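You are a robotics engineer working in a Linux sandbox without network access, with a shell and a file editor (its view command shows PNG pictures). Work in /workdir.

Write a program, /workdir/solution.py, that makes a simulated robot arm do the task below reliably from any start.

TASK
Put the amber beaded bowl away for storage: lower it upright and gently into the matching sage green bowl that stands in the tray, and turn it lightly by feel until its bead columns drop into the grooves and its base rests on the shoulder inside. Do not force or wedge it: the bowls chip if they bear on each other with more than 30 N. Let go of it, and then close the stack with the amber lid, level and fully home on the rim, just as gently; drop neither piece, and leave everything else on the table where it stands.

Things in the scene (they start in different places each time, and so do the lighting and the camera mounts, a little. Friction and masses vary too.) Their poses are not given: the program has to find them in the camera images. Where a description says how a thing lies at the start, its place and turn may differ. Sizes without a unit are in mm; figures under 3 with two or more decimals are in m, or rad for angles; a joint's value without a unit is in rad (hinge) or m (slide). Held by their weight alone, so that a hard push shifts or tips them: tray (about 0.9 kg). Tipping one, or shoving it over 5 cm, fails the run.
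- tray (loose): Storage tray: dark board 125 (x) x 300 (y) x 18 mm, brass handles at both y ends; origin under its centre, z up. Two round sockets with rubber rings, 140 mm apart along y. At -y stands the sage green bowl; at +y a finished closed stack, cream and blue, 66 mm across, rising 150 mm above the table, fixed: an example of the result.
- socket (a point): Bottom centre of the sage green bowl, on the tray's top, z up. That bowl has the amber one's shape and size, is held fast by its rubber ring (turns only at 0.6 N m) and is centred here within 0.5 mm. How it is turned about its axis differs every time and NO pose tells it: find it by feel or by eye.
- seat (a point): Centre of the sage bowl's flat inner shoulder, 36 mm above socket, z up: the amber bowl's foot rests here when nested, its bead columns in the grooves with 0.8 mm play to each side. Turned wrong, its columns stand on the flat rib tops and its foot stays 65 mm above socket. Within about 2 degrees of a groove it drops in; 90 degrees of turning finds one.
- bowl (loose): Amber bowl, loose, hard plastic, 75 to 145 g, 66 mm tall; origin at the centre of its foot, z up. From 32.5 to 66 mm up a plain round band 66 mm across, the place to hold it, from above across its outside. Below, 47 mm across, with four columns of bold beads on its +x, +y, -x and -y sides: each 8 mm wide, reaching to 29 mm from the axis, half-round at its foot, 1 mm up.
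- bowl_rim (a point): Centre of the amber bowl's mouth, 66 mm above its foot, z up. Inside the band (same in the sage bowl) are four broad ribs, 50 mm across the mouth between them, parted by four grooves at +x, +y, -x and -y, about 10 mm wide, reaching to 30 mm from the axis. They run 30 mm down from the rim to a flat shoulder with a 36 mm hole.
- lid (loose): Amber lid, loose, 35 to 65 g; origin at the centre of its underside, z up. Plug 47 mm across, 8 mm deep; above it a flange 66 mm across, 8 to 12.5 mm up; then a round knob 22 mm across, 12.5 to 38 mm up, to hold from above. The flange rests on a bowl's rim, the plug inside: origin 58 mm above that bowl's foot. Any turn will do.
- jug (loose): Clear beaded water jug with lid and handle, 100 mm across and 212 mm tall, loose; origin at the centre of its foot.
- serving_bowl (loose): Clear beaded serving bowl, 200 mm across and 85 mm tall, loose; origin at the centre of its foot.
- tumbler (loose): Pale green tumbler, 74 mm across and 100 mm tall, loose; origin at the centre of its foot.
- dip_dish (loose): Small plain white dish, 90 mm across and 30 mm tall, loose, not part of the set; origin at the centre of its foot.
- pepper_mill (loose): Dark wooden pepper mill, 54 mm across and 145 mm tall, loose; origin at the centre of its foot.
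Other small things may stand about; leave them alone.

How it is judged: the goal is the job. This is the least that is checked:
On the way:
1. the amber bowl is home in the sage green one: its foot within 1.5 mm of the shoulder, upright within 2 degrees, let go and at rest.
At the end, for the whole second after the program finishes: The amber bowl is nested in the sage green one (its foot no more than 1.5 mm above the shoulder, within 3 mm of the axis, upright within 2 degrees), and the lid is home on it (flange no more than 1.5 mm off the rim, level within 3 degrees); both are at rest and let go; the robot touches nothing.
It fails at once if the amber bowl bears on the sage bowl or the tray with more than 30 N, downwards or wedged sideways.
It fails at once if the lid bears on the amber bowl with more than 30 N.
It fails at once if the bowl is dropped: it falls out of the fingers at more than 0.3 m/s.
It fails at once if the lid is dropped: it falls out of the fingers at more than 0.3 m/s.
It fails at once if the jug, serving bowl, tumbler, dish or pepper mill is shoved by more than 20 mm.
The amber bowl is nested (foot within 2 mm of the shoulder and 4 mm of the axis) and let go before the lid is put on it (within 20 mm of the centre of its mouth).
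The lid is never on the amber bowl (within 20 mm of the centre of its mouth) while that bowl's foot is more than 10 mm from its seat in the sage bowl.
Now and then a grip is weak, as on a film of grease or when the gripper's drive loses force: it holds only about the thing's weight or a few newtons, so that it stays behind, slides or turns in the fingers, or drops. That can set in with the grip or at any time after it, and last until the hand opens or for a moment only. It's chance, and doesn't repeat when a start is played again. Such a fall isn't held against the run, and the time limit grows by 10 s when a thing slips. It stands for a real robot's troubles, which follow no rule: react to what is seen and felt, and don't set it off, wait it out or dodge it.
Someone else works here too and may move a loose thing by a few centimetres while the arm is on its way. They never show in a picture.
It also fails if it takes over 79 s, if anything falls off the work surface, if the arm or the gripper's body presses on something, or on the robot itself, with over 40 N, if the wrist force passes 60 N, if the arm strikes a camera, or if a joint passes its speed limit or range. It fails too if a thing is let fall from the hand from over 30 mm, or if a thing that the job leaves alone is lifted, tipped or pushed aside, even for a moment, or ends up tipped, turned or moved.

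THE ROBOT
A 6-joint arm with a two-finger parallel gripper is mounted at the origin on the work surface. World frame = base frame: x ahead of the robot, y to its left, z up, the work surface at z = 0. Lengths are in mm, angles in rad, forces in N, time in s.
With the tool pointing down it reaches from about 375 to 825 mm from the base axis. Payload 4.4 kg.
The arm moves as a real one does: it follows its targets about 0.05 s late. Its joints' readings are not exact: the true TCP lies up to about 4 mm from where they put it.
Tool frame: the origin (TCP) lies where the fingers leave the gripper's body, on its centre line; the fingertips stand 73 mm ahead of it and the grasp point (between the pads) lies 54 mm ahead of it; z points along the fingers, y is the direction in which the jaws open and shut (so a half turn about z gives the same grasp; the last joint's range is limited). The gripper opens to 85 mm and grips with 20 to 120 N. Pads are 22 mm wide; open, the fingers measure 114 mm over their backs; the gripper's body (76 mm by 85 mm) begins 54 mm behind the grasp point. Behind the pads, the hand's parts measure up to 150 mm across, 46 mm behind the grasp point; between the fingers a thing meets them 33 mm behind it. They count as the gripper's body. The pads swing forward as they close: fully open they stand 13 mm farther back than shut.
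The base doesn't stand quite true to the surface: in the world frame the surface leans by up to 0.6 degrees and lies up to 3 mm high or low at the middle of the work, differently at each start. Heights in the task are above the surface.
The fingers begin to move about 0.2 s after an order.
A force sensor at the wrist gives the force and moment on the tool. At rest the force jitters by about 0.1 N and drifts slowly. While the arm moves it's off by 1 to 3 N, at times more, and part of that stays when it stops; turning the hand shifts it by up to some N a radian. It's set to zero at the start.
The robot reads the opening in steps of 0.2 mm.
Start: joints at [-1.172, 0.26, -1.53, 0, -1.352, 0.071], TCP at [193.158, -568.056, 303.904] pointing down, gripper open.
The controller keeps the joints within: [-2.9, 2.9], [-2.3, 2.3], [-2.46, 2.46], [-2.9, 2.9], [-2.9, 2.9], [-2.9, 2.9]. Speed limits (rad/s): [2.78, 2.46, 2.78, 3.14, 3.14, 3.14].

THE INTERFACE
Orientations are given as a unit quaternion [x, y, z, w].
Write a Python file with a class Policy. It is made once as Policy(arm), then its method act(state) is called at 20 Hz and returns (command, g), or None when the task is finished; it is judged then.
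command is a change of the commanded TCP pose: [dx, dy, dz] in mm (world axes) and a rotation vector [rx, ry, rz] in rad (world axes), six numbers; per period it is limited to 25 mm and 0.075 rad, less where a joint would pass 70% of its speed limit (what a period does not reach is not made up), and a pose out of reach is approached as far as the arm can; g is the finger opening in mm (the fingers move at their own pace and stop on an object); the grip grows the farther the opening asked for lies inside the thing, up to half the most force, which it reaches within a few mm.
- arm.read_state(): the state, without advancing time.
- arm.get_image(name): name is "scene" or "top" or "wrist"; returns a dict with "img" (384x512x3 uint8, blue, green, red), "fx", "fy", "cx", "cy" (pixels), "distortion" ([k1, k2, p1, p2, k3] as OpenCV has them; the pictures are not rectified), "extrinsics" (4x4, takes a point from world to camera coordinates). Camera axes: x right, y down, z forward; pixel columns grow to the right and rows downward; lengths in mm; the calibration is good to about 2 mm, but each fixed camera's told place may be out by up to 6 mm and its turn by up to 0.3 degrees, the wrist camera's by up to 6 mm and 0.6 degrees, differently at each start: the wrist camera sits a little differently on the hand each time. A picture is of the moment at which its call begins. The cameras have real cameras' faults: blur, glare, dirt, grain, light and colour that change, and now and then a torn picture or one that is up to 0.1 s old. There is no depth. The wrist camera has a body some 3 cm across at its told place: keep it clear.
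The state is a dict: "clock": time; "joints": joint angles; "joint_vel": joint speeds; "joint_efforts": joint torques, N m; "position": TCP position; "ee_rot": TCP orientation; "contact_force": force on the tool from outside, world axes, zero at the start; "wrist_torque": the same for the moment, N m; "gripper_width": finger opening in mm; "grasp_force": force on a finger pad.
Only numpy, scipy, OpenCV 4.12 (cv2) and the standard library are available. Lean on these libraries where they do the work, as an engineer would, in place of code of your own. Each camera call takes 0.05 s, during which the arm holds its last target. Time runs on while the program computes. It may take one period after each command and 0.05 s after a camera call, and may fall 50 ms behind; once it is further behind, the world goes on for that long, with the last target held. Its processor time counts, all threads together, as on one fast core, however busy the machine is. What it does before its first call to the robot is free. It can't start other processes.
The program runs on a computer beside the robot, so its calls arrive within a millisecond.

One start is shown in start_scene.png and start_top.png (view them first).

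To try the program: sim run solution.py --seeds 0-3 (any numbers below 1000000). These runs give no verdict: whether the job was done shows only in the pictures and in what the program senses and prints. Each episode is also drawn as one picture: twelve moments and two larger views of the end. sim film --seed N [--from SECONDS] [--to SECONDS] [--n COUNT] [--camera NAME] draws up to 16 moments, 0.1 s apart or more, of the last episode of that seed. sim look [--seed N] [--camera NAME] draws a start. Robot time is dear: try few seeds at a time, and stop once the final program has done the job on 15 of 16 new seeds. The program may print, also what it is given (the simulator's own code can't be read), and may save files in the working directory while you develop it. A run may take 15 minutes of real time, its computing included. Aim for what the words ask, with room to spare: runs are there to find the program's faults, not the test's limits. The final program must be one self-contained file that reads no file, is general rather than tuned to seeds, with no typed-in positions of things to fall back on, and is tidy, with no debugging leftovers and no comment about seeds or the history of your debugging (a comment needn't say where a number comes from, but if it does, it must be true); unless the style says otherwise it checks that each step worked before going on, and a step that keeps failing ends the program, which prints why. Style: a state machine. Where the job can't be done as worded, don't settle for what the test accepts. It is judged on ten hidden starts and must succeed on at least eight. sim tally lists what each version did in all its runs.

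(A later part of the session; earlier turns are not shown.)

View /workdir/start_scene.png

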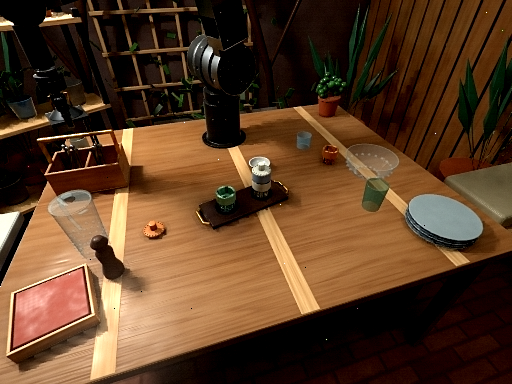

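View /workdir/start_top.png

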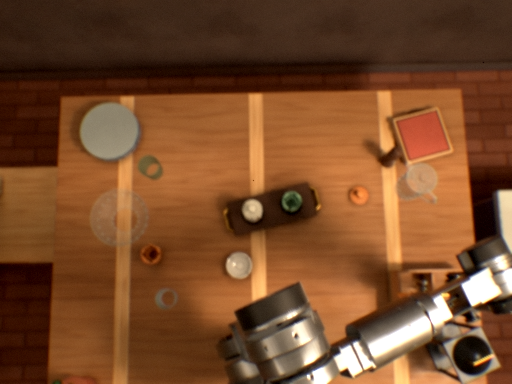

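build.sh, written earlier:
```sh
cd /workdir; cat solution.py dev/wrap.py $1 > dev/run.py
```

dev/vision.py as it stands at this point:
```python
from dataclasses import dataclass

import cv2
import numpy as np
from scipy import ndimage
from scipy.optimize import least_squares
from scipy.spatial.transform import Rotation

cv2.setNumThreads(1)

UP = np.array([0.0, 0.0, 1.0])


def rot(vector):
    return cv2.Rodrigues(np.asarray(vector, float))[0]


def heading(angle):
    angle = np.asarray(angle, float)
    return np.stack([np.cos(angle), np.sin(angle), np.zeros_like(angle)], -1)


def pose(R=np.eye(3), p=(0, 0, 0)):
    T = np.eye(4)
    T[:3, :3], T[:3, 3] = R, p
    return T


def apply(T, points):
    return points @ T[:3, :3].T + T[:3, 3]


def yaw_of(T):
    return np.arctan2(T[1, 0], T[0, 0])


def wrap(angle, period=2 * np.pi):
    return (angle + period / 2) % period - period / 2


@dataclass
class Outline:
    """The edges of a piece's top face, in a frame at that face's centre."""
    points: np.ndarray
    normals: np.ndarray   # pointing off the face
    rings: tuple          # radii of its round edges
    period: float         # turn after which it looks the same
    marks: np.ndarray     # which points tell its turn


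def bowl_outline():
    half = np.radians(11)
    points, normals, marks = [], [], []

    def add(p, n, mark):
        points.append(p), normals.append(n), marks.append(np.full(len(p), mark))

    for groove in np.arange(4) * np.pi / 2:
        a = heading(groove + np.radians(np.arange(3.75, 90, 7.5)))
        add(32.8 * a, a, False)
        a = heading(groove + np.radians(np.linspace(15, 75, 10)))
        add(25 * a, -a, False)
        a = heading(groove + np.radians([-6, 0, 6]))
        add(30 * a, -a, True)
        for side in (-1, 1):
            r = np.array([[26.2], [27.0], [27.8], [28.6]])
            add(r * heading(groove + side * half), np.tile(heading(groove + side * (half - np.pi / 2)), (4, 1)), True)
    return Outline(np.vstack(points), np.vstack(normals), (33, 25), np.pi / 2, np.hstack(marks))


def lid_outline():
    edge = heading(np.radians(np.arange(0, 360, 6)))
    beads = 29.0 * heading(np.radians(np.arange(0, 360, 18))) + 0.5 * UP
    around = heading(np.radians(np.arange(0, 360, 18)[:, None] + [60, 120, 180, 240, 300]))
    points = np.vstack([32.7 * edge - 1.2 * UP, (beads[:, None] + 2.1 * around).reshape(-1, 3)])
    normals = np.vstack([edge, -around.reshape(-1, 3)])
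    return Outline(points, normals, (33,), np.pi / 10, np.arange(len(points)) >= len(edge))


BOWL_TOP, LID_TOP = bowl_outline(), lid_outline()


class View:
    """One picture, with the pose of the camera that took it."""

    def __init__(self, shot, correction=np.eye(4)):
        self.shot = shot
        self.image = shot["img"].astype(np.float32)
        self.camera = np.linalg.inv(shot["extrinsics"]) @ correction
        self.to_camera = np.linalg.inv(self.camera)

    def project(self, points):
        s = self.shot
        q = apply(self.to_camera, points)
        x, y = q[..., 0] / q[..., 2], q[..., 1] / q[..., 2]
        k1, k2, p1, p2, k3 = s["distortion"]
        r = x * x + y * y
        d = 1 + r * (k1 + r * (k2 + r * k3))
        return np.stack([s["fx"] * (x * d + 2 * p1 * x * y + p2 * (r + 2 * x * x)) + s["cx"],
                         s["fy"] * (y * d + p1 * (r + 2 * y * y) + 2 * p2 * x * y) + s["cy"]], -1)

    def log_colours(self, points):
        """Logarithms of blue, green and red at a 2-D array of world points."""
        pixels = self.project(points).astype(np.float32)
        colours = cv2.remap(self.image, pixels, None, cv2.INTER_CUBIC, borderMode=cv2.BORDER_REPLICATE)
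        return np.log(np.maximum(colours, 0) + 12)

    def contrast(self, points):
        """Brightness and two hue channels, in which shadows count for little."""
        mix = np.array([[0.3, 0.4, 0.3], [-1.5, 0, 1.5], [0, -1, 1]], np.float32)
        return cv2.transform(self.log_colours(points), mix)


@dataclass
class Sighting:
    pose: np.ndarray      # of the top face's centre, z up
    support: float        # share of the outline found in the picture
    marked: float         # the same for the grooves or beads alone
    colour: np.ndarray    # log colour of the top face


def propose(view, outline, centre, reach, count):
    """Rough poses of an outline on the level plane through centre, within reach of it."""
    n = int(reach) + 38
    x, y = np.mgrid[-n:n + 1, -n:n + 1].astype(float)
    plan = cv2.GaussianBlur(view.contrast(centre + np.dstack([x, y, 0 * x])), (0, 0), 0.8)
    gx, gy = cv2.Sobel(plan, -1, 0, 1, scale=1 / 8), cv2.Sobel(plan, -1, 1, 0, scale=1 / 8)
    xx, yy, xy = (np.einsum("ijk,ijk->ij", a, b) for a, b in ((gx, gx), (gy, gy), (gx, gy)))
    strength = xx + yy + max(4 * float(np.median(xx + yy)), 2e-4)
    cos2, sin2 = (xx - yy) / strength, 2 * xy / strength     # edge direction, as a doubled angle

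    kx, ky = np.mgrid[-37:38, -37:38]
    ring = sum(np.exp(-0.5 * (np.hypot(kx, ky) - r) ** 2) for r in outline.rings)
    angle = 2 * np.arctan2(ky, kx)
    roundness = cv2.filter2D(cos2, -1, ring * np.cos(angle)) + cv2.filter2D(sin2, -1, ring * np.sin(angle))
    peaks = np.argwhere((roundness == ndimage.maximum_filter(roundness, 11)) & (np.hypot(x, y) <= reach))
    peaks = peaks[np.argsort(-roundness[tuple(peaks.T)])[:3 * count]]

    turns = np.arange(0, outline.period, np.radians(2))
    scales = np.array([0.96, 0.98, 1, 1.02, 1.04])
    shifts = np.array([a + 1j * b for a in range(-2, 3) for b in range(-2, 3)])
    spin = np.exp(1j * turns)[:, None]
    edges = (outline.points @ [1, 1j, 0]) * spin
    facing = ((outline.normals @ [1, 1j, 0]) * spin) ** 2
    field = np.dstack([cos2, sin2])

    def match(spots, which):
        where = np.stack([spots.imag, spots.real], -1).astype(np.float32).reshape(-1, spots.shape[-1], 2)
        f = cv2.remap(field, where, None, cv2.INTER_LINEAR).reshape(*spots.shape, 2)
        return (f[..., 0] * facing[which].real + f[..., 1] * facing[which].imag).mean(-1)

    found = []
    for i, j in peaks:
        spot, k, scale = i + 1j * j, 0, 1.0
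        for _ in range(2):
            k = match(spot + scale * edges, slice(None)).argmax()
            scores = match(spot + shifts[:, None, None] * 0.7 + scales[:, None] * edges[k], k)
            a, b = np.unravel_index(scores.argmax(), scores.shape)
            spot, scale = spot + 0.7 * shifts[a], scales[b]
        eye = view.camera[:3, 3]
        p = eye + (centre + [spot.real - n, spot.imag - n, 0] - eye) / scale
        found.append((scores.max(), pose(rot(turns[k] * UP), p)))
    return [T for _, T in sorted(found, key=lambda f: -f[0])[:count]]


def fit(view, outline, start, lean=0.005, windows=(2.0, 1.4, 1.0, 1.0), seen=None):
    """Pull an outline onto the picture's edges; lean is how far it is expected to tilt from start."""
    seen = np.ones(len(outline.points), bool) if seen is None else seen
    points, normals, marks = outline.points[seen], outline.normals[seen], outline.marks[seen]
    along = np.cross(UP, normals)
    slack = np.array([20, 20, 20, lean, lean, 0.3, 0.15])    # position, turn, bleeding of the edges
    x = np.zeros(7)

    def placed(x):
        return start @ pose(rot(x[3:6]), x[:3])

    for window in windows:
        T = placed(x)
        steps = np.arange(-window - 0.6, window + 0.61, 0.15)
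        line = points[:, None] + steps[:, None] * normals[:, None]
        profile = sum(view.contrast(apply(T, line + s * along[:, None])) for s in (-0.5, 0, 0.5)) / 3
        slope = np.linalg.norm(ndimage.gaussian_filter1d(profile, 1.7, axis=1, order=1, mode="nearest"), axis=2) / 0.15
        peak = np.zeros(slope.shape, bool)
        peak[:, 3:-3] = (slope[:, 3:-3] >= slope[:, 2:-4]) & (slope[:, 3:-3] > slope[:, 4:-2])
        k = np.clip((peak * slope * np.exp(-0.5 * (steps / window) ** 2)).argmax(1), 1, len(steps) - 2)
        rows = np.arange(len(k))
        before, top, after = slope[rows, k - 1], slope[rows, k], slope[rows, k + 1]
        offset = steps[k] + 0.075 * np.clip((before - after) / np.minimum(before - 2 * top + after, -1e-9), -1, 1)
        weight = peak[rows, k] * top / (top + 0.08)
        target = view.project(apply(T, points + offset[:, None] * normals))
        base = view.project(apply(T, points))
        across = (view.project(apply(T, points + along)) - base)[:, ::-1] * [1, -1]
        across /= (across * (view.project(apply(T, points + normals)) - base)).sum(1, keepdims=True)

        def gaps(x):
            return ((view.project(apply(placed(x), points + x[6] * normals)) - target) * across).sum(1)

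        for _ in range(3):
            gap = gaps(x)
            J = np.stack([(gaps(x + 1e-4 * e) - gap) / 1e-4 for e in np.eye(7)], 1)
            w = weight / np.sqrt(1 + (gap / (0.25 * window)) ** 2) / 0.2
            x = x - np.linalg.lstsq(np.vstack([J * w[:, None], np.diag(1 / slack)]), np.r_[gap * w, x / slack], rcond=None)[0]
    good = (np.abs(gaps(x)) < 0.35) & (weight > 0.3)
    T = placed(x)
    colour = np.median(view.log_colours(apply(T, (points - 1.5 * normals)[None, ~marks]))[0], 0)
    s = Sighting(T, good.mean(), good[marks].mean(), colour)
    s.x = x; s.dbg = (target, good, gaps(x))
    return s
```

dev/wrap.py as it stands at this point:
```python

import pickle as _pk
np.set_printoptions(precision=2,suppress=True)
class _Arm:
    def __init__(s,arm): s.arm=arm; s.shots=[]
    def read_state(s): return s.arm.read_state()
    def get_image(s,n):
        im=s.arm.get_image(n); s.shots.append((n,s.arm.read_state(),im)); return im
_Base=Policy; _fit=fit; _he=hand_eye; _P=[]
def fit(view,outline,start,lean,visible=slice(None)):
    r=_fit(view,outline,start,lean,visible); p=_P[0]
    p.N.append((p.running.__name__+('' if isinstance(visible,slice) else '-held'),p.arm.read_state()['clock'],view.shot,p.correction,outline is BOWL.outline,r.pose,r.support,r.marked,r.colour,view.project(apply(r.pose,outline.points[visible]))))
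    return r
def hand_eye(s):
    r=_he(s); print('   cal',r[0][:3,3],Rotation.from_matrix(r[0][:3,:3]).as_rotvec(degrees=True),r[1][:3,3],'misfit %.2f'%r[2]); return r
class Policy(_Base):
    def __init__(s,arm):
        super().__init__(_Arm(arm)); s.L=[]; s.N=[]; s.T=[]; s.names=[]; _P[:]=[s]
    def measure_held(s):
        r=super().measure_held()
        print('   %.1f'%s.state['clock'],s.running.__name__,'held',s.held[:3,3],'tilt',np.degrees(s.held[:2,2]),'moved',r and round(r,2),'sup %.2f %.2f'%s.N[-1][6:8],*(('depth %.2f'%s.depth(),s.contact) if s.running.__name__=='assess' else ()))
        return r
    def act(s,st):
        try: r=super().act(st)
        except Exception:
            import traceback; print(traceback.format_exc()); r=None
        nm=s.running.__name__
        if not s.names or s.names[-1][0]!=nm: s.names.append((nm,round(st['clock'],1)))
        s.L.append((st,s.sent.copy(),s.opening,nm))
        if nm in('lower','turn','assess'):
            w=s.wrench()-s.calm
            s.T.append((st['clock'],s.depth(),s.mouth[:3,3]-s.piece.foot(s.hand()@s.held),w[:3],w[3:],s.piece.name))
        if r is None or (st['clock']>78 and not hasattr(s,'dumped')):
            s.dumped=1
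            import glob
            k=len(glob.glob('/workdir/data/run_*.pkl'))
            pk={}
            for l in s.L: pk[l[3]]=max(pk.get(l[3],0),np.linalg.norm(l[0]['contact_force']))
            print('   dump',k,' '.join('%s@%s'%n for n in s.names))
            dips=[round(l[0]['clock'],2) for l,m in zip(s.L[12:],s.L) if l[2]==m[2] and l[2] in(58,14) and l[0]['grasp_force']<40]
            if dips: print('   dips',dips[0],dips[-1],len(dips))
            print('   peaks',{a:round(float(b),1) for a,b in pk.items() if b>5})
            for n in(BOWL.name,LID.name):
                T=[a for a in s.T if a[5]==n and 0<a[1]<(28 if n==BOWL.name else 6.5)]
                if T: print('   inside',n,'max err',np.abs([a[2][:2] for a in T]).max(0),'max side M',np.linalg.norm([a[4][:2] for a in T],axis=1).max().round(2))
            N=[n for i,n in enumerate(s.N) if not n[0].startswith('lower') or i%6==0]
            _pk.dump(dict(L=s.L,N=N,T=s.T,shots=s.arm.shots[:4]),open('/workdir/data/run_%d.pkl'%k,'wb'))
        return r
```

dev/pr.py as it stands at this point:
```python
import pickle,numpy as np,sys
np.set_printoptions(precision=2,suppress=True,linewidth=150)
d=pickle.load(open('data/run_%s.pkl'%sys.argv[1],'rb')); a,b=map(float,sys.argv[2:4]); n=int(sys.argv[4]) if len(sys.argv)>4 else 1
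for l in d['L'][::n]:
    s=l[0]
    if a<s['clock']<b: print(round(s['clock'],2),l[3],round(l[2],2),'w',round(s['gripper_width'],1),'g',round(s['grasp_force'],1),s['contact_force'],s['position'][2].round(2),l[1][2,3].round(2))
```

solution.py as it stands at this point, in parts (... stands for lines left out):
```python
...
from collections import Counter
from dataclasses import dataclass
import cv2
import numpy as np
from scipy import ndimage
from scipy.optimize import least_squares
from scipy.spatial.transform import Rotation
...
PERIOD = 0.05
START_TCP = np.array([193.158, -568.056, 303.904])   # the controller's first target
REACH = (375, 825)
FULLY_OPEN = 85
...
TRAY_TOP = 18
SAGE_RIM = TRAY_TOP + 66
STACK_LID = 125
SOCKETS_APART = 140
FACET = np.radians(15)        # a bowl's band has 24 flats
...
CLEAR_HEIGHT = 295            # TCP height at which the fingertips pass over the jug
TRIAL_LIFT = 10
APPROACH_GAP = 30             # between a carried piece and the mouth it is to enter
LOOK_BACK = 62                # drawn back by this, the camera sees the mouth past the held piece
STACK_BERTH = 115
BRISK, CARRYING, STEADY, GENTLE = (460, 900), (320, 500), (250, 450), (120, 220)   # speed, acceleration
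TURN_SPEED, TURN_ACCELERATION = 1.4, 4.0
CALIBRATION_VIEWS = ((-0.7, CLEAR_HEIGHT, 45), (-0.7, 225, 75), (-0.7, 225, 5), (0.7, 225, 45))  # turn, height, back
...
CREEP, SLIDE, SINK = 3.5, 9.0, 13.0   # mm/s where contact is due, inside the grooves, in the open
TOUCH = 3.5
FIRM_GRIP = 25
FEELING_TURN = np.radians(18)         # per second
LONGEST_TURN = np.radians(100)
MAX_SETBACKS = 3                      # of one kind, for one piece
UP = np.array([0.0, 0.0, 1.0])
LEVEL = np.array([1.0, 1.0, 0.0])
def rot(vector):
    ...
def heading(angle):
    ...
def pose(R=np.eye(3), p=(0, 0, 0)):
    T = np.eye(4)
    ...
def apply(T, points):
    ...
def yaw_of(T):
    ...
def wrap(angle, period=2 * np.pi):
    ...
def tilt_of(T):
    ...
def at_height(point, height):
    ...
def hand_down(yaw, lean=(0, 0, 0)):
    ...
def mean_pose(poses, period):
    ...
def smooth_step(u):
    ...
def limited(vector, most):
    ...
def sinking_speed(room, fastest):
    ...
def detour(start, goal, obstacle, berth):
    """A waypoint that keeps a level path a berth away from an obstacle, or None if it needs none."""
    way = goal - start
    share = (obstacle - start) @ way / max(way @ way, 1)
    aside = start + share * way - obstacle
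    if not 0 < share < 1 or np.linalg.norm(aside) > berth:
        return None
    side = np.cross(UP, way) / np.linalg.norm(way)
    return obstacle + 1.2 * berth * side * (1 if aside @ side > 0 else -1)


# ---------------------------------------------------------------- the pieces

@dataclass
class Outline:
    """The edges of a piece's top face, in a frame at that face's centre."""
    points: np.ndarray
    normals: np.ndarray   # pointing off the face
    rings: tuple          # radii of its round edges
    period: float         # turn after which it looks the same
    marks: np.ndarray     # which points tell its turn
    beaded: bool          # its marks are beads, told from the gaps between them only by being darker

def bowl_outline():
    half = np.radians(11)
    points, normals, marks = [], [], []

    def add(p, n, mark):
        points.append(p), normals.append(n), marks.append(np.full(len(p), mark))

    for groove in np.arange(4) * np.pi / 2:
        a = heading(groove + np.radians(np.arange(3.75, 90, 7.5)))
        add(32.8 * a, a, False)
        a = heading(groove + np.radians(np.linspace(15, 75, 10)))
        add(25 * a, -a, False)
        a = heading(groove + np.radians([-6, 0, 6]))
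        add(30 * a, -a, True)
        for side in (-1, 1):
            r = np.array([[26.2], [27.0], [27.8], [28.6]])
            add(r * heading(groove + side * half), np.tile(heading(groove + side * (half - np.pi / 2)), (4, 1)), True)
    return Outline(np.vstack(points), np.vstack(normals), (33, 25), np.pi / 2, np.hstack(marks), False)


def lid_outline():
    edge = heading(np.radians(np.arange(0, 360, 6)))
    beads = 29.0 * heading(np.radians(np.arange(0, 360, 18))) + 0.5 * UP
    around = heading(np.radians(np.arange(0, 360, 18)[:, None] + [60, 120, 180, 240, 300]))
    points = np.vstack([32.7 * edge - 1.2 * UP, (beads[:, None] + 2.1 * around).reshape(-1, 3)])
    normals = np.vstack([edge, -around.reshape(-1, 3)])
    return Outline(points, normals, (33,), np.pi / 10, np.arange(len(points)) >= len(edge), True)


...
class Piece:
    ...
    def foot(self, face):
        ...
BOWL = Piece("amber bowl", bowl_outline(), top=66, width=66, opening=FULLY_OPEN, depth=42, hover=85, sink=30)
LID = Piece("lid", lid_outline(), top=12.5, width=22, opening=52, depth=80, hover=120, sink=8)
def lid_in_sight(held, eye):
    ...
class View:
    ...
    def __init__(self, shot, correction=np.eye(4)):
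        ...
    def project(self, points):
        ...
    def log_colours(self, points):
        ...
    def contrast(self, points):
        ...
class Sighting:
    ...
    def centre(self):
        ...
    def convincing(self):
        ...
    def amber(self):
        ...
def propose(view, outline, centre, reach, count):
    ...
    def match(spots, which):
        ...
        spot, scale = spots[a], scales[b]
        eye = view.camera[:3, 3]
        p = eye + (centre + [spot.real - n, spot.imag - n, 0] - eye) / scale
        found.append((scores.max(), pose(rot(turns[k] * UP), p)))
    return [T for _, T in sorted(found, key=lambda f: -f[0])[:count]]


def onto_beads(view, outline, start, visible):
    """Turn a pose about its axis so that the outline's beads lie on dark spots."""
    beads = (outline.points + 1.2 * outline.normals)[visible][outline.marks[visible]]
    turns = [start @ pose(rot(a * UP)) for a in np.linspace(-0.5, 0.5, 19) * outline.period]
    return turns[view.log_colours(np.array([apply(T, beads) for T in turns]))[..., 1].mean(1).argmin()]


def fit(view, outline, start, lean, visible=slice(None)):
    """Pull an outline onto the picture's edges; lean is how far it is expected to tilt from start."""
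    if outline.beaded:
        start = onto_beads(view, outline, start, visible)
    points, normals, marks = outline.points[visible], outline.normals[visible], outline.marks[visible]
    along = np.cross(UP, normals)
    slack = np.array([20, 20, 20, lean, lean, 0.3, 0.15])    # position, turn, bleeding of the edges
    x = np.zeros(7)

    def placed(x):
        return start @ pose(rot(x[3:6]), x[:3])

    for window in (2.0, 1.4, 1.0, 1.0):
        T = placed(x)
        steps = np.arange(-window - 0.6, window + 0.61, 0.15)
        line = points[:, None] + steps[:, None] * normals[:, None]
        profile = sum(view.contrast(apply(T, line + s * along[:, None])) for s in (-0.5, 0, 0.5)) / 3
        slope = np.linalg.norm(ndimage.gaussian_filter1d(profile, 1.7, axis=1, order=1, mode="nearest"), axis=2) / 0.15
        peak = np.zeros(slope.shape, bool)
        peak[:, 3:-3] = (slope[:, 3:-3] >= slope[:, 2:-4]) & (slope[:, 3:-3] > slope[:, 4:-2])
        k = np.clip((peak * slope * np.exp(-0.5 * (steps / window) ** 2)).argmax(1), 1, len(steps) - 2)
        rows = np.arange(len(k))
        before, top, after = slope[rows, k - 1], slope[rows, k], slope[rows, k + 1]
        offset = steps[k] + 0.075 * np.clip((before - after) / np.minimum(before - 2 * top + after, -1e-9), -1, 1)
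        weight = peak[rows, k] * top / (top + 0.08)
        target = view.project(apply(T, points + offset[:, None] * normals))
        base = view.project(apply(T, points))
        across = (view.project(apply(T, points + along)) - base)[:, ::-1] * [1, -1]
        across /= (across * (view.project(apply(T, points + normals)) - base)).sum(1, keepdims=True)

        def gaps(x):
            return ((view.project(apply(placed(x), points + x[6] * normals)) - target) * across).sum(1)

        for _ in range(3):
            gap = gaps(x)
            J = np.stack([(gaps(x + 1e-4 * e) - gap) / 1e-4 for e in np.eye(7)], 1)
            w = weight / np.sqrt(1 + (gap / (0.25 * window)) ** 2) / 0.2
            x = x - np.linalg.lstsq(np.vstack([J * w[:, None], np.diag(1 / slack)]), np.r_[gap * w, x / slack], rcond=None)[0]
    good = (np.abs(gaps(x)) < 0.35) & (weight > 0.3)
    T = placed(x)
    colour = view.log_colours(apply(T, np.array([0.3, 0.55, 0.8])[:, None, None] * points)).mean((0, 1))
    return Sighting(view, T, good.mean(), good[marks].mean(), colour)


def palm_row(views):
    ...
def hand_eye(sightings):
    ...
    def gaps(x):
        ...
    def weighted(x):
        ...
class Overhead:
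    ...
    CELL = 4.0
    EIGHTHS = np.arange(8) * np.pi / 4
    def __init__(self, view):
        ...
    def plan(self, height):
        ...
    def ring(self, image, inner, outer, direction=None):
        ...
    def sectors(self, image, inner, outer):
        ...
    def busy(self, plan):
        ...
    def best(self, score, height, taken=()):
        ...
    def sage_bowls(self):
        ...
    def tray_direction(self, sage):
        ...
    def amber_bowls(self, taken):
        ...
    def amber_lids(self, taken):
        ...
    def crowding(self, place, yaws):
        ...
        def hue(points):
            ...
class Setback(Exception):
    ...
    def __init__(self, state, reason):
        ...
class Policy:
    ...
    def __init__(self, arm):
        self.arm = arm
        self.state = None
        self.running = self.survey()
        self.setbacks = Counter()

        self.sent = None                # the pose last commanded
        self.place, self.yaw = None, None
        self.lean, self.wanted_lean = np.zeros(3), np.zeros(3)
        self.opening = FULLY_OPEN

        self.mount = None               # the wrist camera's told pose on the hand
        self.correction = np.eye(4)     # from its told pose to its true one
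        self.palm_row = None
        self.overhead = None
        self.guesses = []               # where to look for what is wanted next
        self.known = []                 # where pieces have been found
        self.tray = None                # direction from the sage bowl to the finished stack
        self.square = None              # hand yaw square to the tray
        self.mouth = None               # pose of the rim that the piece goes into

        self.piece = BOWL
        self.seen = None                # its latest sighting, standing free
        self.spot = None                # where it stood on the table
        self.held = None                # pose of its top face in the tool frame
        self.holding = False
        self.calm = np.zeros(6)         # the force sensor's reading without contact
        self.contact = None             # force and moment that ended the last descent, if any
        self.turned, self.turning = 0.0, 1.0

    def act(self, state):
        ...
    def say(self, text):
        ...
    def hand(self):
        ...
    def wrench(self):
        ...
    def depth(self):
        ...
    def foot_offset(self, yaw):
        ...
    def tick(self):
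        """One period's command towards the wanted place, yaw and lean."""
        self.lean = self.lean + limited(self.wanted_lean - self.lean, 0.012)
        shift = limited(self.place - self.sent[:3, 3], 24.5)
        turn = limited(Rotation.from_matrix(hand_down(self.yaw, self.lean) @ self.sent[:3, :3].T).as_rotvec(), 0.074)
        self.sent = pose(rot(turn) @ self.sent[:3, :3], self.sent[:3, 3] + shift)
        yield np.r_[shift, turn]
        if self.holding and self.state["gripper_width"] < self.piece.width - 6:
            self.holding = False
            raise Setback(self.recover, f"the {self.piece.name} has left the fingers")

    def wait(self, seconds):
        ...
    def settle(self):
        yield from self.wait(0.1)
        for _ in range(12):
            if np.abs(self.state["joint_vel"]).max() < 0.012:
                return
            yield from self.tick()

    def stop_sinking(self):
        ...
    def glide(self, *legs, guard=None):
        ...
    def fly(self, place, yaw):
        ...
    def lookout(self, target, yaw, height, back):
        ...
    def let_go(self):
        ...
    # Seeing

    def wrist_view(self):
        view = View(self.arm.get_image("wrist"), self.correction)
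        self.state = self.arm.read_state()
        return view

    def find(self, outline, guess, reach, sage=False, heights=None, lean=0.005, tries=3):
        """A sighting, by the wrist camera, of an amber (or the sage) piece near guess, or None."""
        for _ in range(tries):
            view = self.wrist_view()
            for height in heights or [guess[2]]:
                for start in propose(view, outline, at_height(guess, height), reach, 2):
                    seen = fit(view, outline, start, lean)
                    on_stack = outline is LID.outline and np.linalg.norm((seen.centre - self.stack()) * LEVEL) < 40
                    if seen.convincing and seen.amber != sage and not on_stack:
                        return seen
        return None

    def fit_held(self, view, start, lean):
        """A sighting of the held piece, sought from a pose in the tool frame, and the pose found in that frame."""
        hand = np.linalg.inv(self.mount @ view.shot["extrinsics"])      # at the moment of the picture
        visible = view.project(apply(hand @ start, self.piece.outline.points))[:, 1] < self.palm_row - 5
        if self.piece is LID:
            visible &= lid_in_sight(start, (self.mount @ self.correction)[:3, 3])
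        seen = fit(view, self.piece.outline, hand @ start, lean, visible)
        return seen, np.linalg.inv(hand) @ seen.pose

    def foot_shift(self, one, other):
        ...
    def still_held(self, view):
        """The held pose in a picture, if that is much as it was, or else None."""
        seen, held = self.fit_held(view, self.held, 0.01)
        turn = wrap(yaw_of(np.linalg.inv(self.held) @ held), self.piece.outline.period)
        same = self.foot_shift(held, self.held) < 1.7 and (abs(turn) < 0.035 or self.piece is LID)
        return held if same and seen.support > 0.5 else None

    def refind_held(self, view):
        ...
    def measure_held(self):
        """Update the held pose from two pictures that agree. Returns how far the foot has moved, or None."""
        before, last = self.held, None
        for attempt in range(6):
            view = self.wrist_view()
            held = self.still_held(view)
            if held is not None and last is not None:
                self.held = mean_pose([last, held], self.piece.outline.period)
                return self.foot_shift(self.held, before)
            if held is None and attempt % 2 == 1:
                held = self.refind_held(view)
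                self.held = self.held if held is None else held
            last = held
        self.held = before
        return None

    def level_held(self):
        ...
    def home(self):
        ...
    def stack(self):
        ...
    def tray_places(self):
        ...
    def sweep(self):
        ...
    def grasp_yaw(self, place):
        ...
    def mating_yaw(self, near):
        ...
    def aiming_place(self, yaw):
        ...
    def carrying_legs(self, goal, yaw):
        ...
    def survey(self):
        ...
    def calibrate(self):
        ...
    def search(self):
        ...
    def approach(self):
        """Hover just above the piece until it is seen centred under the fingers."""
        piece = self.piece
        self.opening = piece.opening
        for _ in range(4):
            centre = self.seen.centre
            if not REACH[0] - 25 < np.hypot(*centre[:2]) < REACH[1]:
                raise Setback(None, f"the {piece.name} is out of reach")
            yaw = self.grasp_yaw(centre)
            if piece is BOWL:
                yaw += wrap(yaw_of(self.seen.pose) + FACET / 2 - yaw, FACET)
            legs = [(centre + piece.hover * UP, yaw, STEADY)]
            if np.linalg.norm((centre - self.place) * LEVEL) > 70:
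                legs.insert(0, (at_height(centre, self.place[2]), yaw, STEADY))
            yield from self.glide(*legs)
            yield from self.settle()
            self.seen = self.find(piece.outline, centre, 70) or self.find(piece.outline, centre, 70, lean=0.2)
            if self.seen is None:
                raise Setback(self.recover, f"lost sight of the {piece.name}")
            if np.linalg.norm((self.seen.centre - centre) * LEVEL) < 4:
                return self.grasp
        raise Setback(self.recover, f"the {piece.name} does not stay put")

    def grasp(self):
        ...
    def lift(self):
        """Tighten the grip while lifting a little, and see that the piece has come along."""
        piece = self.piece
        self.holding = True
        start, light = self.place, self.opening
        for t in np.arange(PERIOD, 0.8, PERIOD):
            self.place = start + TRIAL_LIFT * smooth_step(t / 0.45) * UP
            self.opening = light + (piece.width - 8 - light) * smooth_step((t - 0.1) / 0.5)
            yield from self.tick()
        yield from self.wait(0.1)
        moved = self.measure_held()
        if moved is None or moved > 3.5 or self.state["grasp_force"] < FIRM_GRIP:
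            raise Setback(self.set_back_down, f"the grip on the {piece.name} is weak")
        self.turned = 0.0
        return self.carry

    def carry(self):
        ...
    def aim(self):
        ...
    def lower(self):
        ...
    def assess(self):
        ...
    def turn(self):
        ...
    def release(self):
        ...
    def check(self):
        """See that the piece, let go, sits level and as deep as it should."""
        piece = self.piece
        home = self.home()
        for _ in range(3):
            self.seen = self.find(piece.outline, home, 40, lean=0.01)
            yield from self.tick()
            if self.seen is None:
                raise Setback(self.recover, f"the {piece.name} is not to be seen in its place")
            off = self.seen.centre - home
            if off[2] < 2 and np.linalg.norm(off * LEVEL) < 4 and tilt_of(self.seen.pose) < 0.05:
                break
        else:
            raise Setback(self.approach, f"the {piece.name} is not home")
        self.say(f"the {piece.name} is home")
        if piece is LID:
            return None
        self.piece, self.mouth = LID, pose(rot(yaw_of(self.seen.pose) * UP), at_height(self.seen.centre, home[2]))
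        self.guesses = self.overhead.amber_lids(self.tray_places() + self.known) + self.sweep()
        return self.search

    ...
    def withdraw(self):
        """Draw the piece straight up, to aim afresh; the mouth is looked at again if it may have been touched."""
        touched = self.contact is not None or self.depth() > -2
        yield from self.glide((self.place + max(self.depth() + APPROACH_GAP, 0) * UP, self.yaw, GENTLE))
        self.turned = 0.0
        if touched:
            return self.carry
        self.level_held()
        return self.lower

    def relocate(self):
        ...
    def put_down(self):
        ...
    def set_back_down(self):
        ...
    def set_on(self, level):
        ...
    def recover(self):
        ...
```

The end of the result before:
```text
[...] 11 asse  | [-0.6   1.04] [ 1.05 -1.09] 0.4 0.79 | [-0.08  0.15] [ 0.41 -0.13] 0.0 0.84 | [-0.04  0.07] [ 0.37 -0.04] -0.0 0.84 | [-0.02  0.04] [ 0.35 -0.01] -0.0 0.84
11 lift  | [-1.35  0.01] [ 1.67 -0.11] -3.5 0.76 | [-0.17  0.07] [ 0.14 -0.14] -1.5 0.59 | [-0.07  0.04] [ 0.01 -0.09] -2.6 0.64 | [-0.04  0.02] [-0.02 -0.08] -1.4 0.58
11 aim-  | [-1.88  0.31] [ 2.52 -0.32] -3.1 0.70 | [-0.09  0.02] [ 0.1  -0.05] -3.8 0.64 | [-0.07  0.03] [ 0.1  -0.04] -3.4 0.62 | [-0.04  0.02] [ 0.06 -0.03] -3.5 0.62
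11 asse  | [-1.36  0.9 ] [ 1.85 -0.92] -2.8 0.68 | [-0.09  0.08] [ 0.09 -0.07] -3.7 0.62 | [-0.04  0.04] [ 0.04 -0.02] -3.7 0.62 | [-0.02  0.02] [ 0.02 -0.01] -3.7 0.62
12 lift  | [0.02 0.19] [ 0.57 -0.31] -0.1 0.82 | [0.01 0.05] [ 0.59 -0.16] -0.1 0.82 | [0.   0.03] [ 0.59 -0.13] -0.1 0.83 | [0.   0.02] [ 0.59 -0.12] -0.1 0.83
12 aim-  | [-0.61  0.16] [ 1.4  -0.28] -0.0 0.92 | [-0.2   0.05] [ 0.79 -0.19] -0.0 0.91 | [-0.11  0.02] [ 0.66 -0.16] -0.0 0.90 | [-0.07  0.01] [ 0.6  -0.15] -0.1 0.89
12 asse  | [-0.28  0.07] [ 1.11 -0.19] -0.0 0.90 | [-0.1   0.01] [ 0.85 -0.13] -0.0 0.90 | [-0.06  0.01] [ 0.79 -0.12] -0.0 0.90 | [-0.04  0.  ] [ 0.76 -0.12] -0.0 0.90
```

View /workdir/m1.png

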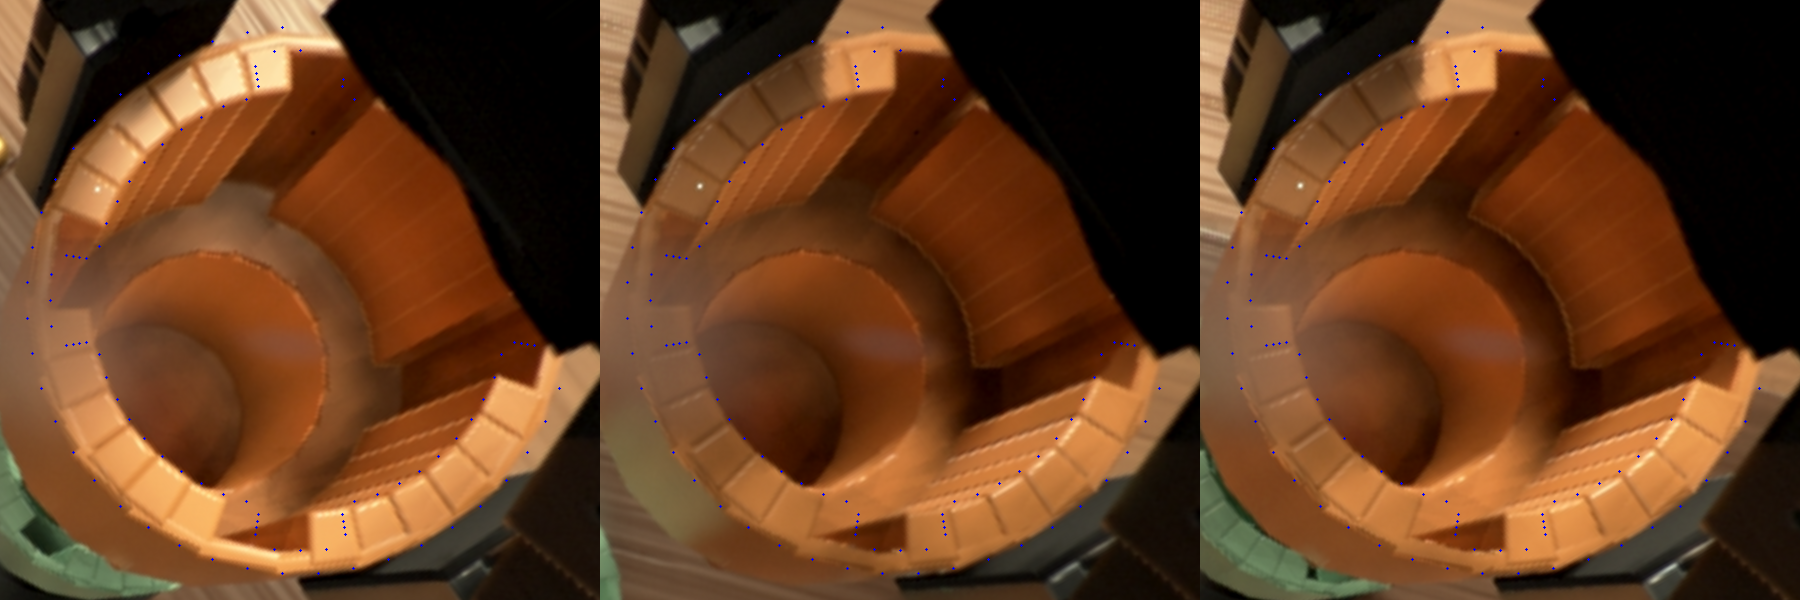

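```bash
cd /workdir; python3 - <<'E'
s=open('solution.py').read()
def rep(a,b):
    global s
    assert s.count(a)==1,(s.count(a),a); s=s.replace(a,b)
def between(a,b,new):
    global s
    i=s.index(a); j=s.index(b,i); s=s[:i]+new+s[j:]
rep("    beaded: bool          # its marks are beads, told from the gaps between them only by being darker\n","")
rep("np.hstack(marks), False)","np.hstack(marks))"); rep(">= len(edge), True)",">= len(edge))")
between("def onto_beads(","def fit(",'''def onto_marks(view, outline, start, visible):
    """Turn a pose about its axis until the grooves or beads are darker than the face beside them.

    Edges alone would also fit the seams between the ribs, or the gaps between the beads.
    """
    marks = outline.marks & visible
    points, normals = outline.points[marks], outline.normals[marks]
    angles = np.arange(-outline.period / 2, outline.period / 2, np.radians(1))
    turns = [start @ pose(rot(a * UP)) for a in angles]
    inside, beside = (view.log_colours(np.array([apply(T, points + d * normals) for T in turns]))[..., 1]
                      for d in (1.3, -1.3))
    darker = np.clip(beside - inside, -0.3, 0.3).mean(1)
    return turns[ndimage.gaussian_filter1d(darker, 1.5, mode="wrap").argmax()]


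''')
rep('''    if outline.beaded:
        start = onto_beads(view, outline, start, visible)
''','''    visible = np.broadcast_to(visible, outline.marks.shape)
    start = onto_marks(view, outline, start, visible)
''')
rep("visible=slice(None)):","visible=True):")
between("    def find(self","    def fit_held(",'''    def find(self, outline, guess, reach, sage=False, heights=None, lean=0.005, tries=3):
        """The best sighting, by the wrist camera, of an amber (or the sage) piece near guess, or None."""
        for _ in range(tries):
            view = self.wrist_view()
            sightings = [fit(view, outline, start, lean) for height in heights or [guess[2]]
                         for start in propose(view, outline, at_height(guess, height), reach, 2)]
            sightings = [seen for seen in sightings if seen.convincing and seen.amber != sage]
            if outline is LID.outline:
                sightings = [seen for seen in sightings if np.linalg.norm((seen.centre - self.stack()) * LEVEL) > 40]
            if sightings:
                return max(sightings, key=lambda seen: seen.support)
        return None

''')
rep("seen, held = self.fit_held(view, self.held, 0.01)","seen, held = self.fit_held(view, self.held, 0.012 if self.disturbed else 0.003)")
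rep('''                held = self.refind_held(view)
''','''                held, self.disturbed = self.refind_held(view), True
''')
rep('''        self.holding = False
        self.calm''','''        self.holding = False
        self.disturbed = False          # it may no longer be as upright as it was gripped
        self.calm''')
rep('''        yield np.r_[shift, turn]
''','''        yield np.r_[shift, turn]
        self.disturbed |= self.state["grasp_force"] < FIRM_GRIP
''')
rep('''        yield from self.wait(0.1)
        moved = self.measure_held()
''','''        yield from self.wait(0.1)
        self.disturbed = False
        moved = self.measure_held()
''')
rep('''        self.turned = 0.0
        if touched:
''','''        self.turned, self.disturbed = 0.0, True
        if touched:
''')
rep("self.seen = self.find(piece.outline, home, 40, lean=0.01)","self.seen = self.find(piece.outline, home, 40, heights=[home[2], home[2] + piece.sink], lean=0.01)")
open('solution.py','w').write(s)
w=open('dev/wrap.py').read()
w=w.replace("visible=slice(None)):","visible=True):").replace("isinstance(visible,slice)","visible is True").replace("outline.points[visible]","outline.points[np.broadcast_to(visible,outline.marks.shape)]")
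w=w.replace("N=[n for i,n in enumerate(s.N) if not n[0].startswith('lower') or i%6==0]","N=[n for i,n in enumerate(s.N) if (not n[0].startswith('lower') or i%6==0)]")
w=w.replace("'sup %.2f %.2f'%s.N[-1][6:8]","'sup %.2f %.2f'%s.N[-1][6:8],'yaw %.1f'%(np.degrees(yaw_of(s.held))%15),'D'*int(s.disturbed)")
open('dev/wrap.py','w').write(w)
E
cat > dev/t11.py <<'E'
import sys,pickle; sys.path.insert(0,'.')
from solution import *
rng=np.random.default_rng(0); n=0; M=[]
for k in list(range(2,13)):
    d=pickle.load(open('data/run_%s.pkl'%k,'rb'))
    st,w=d['shots'][0][1:]; mount=np.linalg.inv(pose(Rotation.from_quat(st['ee_rot']).as_matrix(),st['position']))@np.linalg.inv(w['extrinsics'])
    pr=palm_row([View(n[2]) for n in d['N'][:4]])
    for tag,t,shot,corr,isb,P,sup,mk,col,tg in d['N']:
        if sup<.6: continue
        pc=BOWL if isb else LID; v=View(shot,corr); vis=True
        st=P@pose(rot(rng.uniform(-.2,.2)*UP),rng.normal(0,.4,3))
        if 'held' in tag:
            hand=np.linalg.inv(mount@shot['extrinsics']); vis=v.project(apply(st,pc.outline.points))[:,1]<pr-5
            if not isb: vis&=lid_in_sight(np.linalg.inv(hand)@st,(mount@corr)[:3,3])
        s=fit(v,pc.outline,st,.005,vis); dy=np.degrees(wrap(yaw_of(np.linalg.inv(P)@s.pose),pc.outline.period)); n+=1; M.append((s.support,s.marked))
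        if abs(dy)>1.2 or s.support<.62 or s.marked<.55: print(k,tag,round(t,1),pc.name,'dyaw %.1f  %.2f>%.2f mk %.2f'%(dy,sup,s.support,s.marked))
print(n,np.percentile(M,[0,1,5,50],axis=0))
E
OMP_NUM_THREADS=1 python3 dev/t11.py | awk 'NR<70'
```

```text
7 lift-held 14.7 amber bowl dyaw 7.2  0.65>0.76 mk 0.80
7 lift-held 14.7 amber bowl dyaw 6.9  0.68>0.75 mk 0.89
7 lift-held 20.9 amber bowl dyaw -7.8  0.67>0.71 mk 0.80
8 assess-held 19.9 amber bowl dyaw -0.1  0.62>0.61 mk 0.73
8 assess-held 20.0 amber bowl dyaw -1.2  0.61>0.53 mk 0.55
8 assess-held 20.2 amber bowl dyaw 4.8  0.62>0.53 mk 0.51
8 approach 37.1 lid dyaw -9.0  0.68>0.90 mk 0.90
8 lift-held 40.1 lid dyaw -8.9  0.63>0.85 mk 0.81
8 lift-held 40.2 lid dyaw -8.9  0.64>0.82 mk 0.79
8 lift-held 40.2 lid dyaw -9.0  0.61>0.87 mk 0.85
8 lift-held 40.3 lid dyaw -8.9  0.62>0.88 mk 0.83
8 lift-held 40.3 lid dyaw 9.0  0.66>0.65 mk 0.57
8 lift-held 40.3 lid dyaw -8.8  0.60>0.86 mk 0.91
8 lift-held 40.4 lid dyaw -8.8  0.64>0.87 mk 0.83
8 lift-held 40.4 lid dyaw -8.9  0.65>0.89 mk 0.88
8 lift-held 40.5 lid dyaw -8.8  0.62>0.89 mk 0.93
8 lift-held 40.7 lid dyaw -8.9  0.70>0.85 mk 0.82
8 approach 44.0 lid dyaw 9.0  0.66>0.88 mk 0.88
8 approach 44.1 lid dyaw 9.0  0.69>0.86 mk 0.84
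8 lift-held 47.1 lid dyaw -8.9  0.65>0.81 mk 0.80
8 lift-held 47.1 lid dyaw -8.9  0.64>0.81 mk 0.82
8 aim-held 49.7 lid dyaw 8.9  0.69>0.78 mk 0.77
8 aim-held 49.7 lid dyaw 8.9  0.70>0.79 mk 0.80
8 lower-held 50.4 lid dyaw -9.0  0.77>0.89 mk 0.90
8 lower-held 51.0 lid dyaw 9.0  0.77>0.83 mk 0.83
8 lower-held 51.6 lid dyaw -9.0  0.69>0.86 mk 0.87
8 lower-held 52.2 lid dyaw 8.9  0.67>0.82 mk 0.85
8 lower-held 52.8 lid dyaw -9.0  0.74>0.83 mk 0.87
8 lower-held 53.4 lid dyaw 8.9  0.67>0.86 mk 0.94
8 lower-held 54.0 lid dyaw 8.8  0.64>0.83 mk 0.85
8 assess-held 55.3 lid dyaw 8.7  0.60>0.73 mk 0.89
8 assess-held 55.4 lid dyaw 8.2  0.62>0.62 mk 0.73
8 assess-held 55.5 lid dyaw 8.0  0.63>0.49 mk 0.53
8 assess-held 55.5 lid dyaw 8.0  0.67>0.47 mk 0.53
8 assess-held 55.7 lid dyaw 8.7  0.61>0.71 mk 0.86
8 assess-held 55.7 lid dyaw -8.6  0.60>0.55 mk 0.43
8 assess-held 55.8 lid dyaw 8.1  0.61>0.58 mk 0.64
8 assess-held 55.8 lid dyaw 8.0  0.61>0.54 mk 0.66
8 assess-held 55.9 lid dyaw 8.8  0.63>0.72 mk 0.86
8 aim-held 58.6 lid dyaw 8.9  0.70>0.77 mk 0.79
8 aim-held 58.6 lid dyaw 8.9  0.70>0.74 mk 0.79
8 lower-held 59.3 lid dyaw 8.9  0.74>0.86 mk 0.90
8 lower-held 59.9 lid dyaw -8.9  0.69>0.82 mk 0.84
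8 lower-held 60.5 lid dyaw 9.0  0.70>0.86 mk 0.90
8 lower-held 61.1 lid dyaw 8.9  0.71>0.88 mk 0.91
8 lower-held 61.7 lid dyaw 9.0  0.69>0.89 mk 0.92
8 lower-held 62.3 lid dyaw 9.0  0.72>0.88 mk 0.90
8 lower-held 62.9 lid dyaw 9.0  0.69>0.89 mk 0.93
8 lower-held 63.5 lid dyaw 8.9  0.68>0.85 mk 0.92
8 lower-held 64.1 lid dyaw 8.8  0.64>0.79 mk 0.90
8 lower-held 64.7 lid dyaw -8.9  0.64>0.73 mk 0.86
8 assess-held 65.2 lid dyaw 8.9  0.61>0.72 mk 0.85
8 assess-held 65.2 lid dyaw 8.8  0.62>0.73 mk 0.87
8 assess-held 65.2 lid dyaw 8.8  0.61>0.72 mk 0.87
8 assess-held 65.3 lid dyaw 8.5  0.61>0.52 mk 0.57
8 assess-held 65.4 lid dyaw 8.3  0.60>0.51 mk 0.58
8 assess-held 65.4 lid dyaw 8.9  0.61>0.57 mk 0.47
11 lift-held 35.3 amber bowl dyaw -10.3  0.78>0.79 mk 0.85
11 lift-held 35.3 amber bowl dyaw -10.3  0.77>0.84 mk 0.91
11 lift-held 35.3 amber bowl dyaw -10.3  0.77>0.81 mk 0.91
11 lift-held 35.4 amber bowl dyaw -10.0  0.77>0.82 mk 0.94
11 aim-held 37.2 amber bowl dyaw -10.5  0.65>0.69 mk 0.79
11 aim-held 37.3 amber bowl dyaw -11.4  0.69>0.70 mk 0.73
11 lower-held 38.9 amber bowl dyaw -9.8  0.70>0.67 mk 0.76
11 assess-held 41.6 amber bowl dyaw -10.9  0.63>0.71 mk 0.89
11 assess-held 41.7 amber bowl dyaw -10.4  0.65>0.69 mk 0.89
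561 [[0.47222222 0.43181818]
 [0.53808411 0.54976077]
 [0.71428571 0.6969697 ]
```

```bash
cd /workdir; sed -i 's/yaw += wrap(yaw_of(self.seen.pose) + FACET \/ 2 - yaw, FACET)/yaw += wrap(yaw_of(self.seen.pose) - yaw, FACET)      # pads on two flats/' solution.py; sh dev/build.sh; sim run dev/run.py --seeds 100-103; python3 dev/pr.py 13 12 15.5 | grep -E "grasp 6|lift" | head -24
```

```text
seed 100: ran (46.37 s, 1.12 s of it while the program computed)
  peaks (forces smoothed over 0.04 s; joint_speed as a share of its limit): {'wrist_N': 8.78, 'joint_speed': 0.56}
  printed:
       cal [ 0.83 -4.55 -1.15] [-0.32 -0.24 -0.14] [586.87 -40.69  84.03] misfit 0.13
       14.9 lift held [ 1.09 -0.07 42.81] tilt [-0.01 -0.  ] moved 1.56 sup 0.77 0.72 yaw 7.9 D
       17.7 aim held [ 1.03 -0.02 42.76] tilt [ 0.1  -0.45] moved 0.61 sup 0.85 0.90 yaw 7.9 D
       26.4 assess held [ 0.87 -0.03 42.98] tilt [-0.02 -0.23] moved 0.34 sup 0.80 0.80 yaw 7.9 D depth 30.04 [-0.76 -0.23  9.46 -0.24  0.22 -0.  ]
     27.8 s  the amber bowl is home
       34.9 lift held [-0.35 -0.04 81.76] tilt [0.45 0.03] moved 1.63 sup 0.77 0.77 yaw 1.6 
       37.7 aim held [-0.36 -0.02 81.46] tilt [0.58 0.02] moved 0.3 sup 0.81 0.80 yaw 1.6 
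       43.7 assess held [-0.45 -0.1  81.47] tilt [0.68 0.01] moved 0.14 sup 0.72 0.89 yaw 1.8  depth 8.42 [-0.46 -0.01  5.88 -0.01  0.08 -0.01]
     45.1 s  the lid is home
       dump 15 survey@0.0 calibrate@0.3 search@7.9 approach@10.4 grasp@12.0 lift@13.9 carry@14.8 aim@17.6 lower@17.9 assess@26.3 release@26.4 check@27.6 search@27.8 approach@30.0 grasp@31.7 lift@33.9 carry@34.8 aim@37.6 lower@37.9 assess@43.6 release@43.7 check@44.9
       peaks {'lift': 7.2, 'lower': 8.9, 'assess': 9.2, 'release': 9.2}
       inside amber bowl max err [0.27 0.14] max side M 0.52
       inside lid max err [0.07 0.02] max side M 0.03
seed 101: ran (48.54 s, 0.99 s of it while the program computed)
  peaks (forces smoothed over 0.04 s; joint_speed as a share of its limit): {'wrist_N': 8.03, 'joint_speed': 0.47}
  printed:
       cal [ 0.55 -2.71 -0.16] [-0.01 -0.28  0.43] [ 590.95 -185.92   84.82] misfit 0.11
       15.6 lift held [ 0.4   0.2  41.69] tilt [-0.19  0.08] moved 0.3 sup 0.73 0.84 yaw 14.5 
       19.8 aim held [ 0.55  0.18 41.43] tilt [-0.36  0.01] moved 0.43 sup 0.77 0.73 yaw 14.4 
       28.7 assess held [ 0.66  0.17 41.21] tilt [-0.46 -0.05] moved 0.32 sup 0.78 0.77 yaw 14.4  depth 30.39 [ 0.08  1.29  6.66  0.17  0.03 -0.  ]
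     30.1 s  the amber bowl is home
       37.0 lift held [ 0.08  0.22 81.33] tilt [ 0.21 -0.21] moved 1.17 sup 0.76 0.89 yaw 6.0 
       39.7 aim held [-0.06  0.31 81.5 ] tilt [ 0.17 -0.24] moved 0.24 sup 0.88 0.96 yaw 6.1 
       45.8 assess held [-0.08  0.26 81.74] tilt [ 0.07 -0.26] moved 0.24 sup 0.77 0.87 yaw 6.1  depth 9.19 [-1.21  0.07  7.67  0.08  0.21  0.  ]
     47.2 s  the lid is home
       dump 14 survey@0.0 calibrate@0.3 search@7.6 approach@10.7 grasp@12.3 lift@14.6 carry@15.5 aim@19.7 lower@20.0 assess@28.6 release@28.7 check@29.9 search@30.1 approach@32.2 grasp@33.9 lift@36.1 carry@36.9 aim@39.6 lower@39.9 assess@45.7 release@45.9 check@47.1
       peaks {'lift': 6.2, 'lower': 8.3, 'assess': 8.1, 'release': 8.4}
       inside amber bowl max err [0.19 0.29] max side M 0.03
       inside lid max err [0.09 0.21] max side M 0.02
seed 102: ran (47.69 s, 1.14 s of it while the program computed)
  peaks (forces smoothed over 0.04 s; joint_speed as a share of its limit): {'wrist_N': 7.06, 'joint_speed': 0.53}; upsets: ['bowl was moved 26 mm at 9.8 s']
  printed:
       cal [ 1.62  2.42 -2.62] [-0.21 -0.33  0.24] [635.02 -99.8   79.79] misfit 0.13
       15.7 lift held [-0.16  0.02 42.65] tilt [0.05 0.18] moved 0.39 sup 0.92 0.93 yaw 0.1 
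       19.1 aim held [-0.07  0.02 42.52] tilt [0.04 0.1 ] moved 0.19 sup 0.91 1.00 yaw 0.0 
       28.0 assess held [-0.07  0.03 42.49] tilt [0.04 0.04] moved 0.09 sup 0.95 1.00 yaw 0.0  depth 30.51 [ 0.01 -0.67  4.9  -0.12  0.05  0.02]
     29.4 s  the amber bowl is home
       36.3 lift held [ 0.45 -0.12 81.04] tilt [0.03 0.14] moved 1.22 sup 0.90 0.96 yaw 8.3 
       39.0 aim held [ 0.54 -0.05 80.42] tilt [0.15 0.13] moved 0.63 sup 0.87 0.96 yaw 8.2 
       45.0 assess held [ 0.49 -0.13 80.39] tilt [0.21 0.14] moved 0.11 sup 0.86 0.98 yaw 8.3  depth 8.13 [0.16 0.24 4.61 0.17 0.03 0.01]
     46.4 s  the lid is home
       dump 13 survey@0.0 calibrate@0.3 search@8.1 approach@10.7 grasp@12.3 lift@14.7 carry@15.6 aim@19.0 lower@19.4 assess@27.9 release@28.0 check@29.2 search@29.4 approach@31.5 grasp@33.2 lift@35.4 carry@36.2 aim@38.9 lower@39.2 assess@44.9 release@45.0 check@46.2
       peaks {'lift': 6.1, 'lower': 6.8, 'assess': 6.8, 'release': 6.8}
       inside amber bowl max err [0.16 0.53] max side M 0.02
       inside lid max err [0.06 0.16] max side M 0.02
seed 103: ran (49.63 s, 1.02 s of it while the program computed)
  peaks (forces smoothed over 0.04 s; joint_speed as a share of its limit): {'wrist_N': 7.45, 'joint_speed': 0.53}; upsets: ['bowl was moved 18 mm at 4.5 s']
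  printed:
       cal [-2.35 -2.2  -1.49] [ 0.04 -0.14 -0.05] [635.24   5.36  82.98] misfit 0.13
       15.8 lift held [-0.03 -0.06 42.55] tilt [-0.3  -0.09] moved 0.35 sup 0.76 0.76 yaw 0.0 
       18.9 aim held [ 0.17  0.01 42.47] tilt [-0.36 -0.09] moved 0.28 sup 0.87 0.91 yaw 0.1 
       27.8 assess held [ 0.26 -0.02 42.34] tilt [-0.35 -0.06] moved 0.17 sup 0.82 0.91 yaw 0.2  depth 30.96 [ 0.08  1.45  3.89  0.2  -0.03  0.  ]
     29.3 s  the amber bowl is home
       37.0 lift held [-0.29  0.05 81.76] tilt [0.48 0.04] moved 1.57 sup 0.79 0.82 yaw 0.4 
       40.7 aim held [-0.47  0.09 81.98] tilt [0.5  0.05] moved 0.29 sup 0.87 0.93 yaw 0.3 
       46.9 assess held [-0.64  0.07 82.4 ] tilt [0.3  0.06] moved 0.44 sup 0.85 0.96 yaw 0.4  depth 9.89 [-0.19 -0.63  3.53 -0.18 -0.03 -0.01]
     48.3 s  the lid is home
       dump 16 survey@0.0 calibrate@0.3 search@8.3 approach@10.7 grasp@12.4 lift@14.8 carry@15.7 aim@18.8 lower@19.1 assess@27.7 release@27.9 check@29.1 search@29.3 approach@32.1 grasp@33.8 lift@36.0 carry@36.9 aim@40.6 lower@40.9 assess@46.8 release@47.0 check@48.2
       peaks {'lift': 6.4, 'lower': 6.5, 'assess': 6.5, 'release': 6.6}
       inside amber bowl max err [0.13 0.24] max side M 0.14
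       inside lid max err [0.08 0.2 ] max side M 0.02
seed 100 drawn, picture: /workdir/pics/film_22_100.png
seed 101 drawn, picture: /workdir/pics/film_22_101.png
seed 102 drawn, picture: /workdir/pics/film_22_102.png
seed 103 drawn, picture: /workdir/pics/film_22_103.png
4 run
13.52 grasp 67 w 85.0 g 0.0 [-0.08  0.23  0.01] 104.0 104.96
13.57 grasp 67 w 85.0 g 0.0 [-0.1   0.07  0.12] 104.01 104.96
13.62 grasp 67 w 85.0 g 0.0 [-0.15 -0.05  0.03] 104.0 104.96
13.67 grasp 67 w 85.0 g 0.0 [0.09 0.05 0.17] 104.02 104.96
13.72 grasp 67 w 85.0 g 0.0 [0.11 0.23 0.11] 103.99 104.96
13.77 grasp 67 w 79.5 g 0.0 [-0.    0.2   0.37] 104.0 104.96
13.82 grasp 66.9 w 72.9 g 0.0 [0.03 0.05 0.15] 104.0 104.96
13.87 grasp 66.8 w 67.3 g 0.0 [-0.05  0.09  0.2 ] 104.0 104.96
13.92 grasp 66.7 w 67.0 g 0.1 [-0.06  0.18  0.38] 104.02 104.96
13.97 grasp 66.6 w 67.0 g 0.2 [-0.19  0.36  0.4 ] 104.02 104.96
14.02 grasp 66.5 w 67.0 g 0.2 [-0.02  0.34  0.39] 104.01 104.96
14.07 grasp 66.4 w 67.0 g 0.2 [-0.11  0.4   0.68] 104.0 104.96
14.12 grasp 66.3 w 66.8 g 0.2 [0.06 0.42 0.65] 104.01 104.96
14.17 grasp 66.2 w 66.8 g 0.2 [0.16 0.43 0.45] 104.0 104.96
14.22 grasp 66.1 w 66.6 g 0.2 [0.15 0.43 0.51] 104.0 104.96
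14.27 grasp 66.0 w 66.4 g 0.0 [-0.13  0.16 -0.02] 104.14 104.96
14.32 grasp 65.9 w 66.4 g 0.0 [ 0.18  0.13 -0.08] 104.34 104.96
14.37 grasp 65.8 w 66.2 g 0.0 [ 0.05 -0.11  0.09] 104.61 104.96
14.42 grasp 65.7 w 66.2 g 0.0 [ 0.11  0.03 -0.15] 104.87 104.96
14.47 grasp 65.6 w 66.1 g 0.0 [0.07 0.08 0.28] 105.06 104.96
14.52 grasp 65.5 w 66.1 g 0.0 [ 0.28  0.05 -0.05] 105.18 104.96
14.57 grasp 65.4 w 65.9 g 0.0 [-0.01  0.29  0.06] 105.2 104.96
14.62 grasp 65.3 w 65.9 g 0.0 [ 0.09  0.22 -0.11] 105.21 104.96
14.67 grasp 65.2 w 65.7 g 0.5 [-0.11 -0.56  0.89] 105.19 104.96
```

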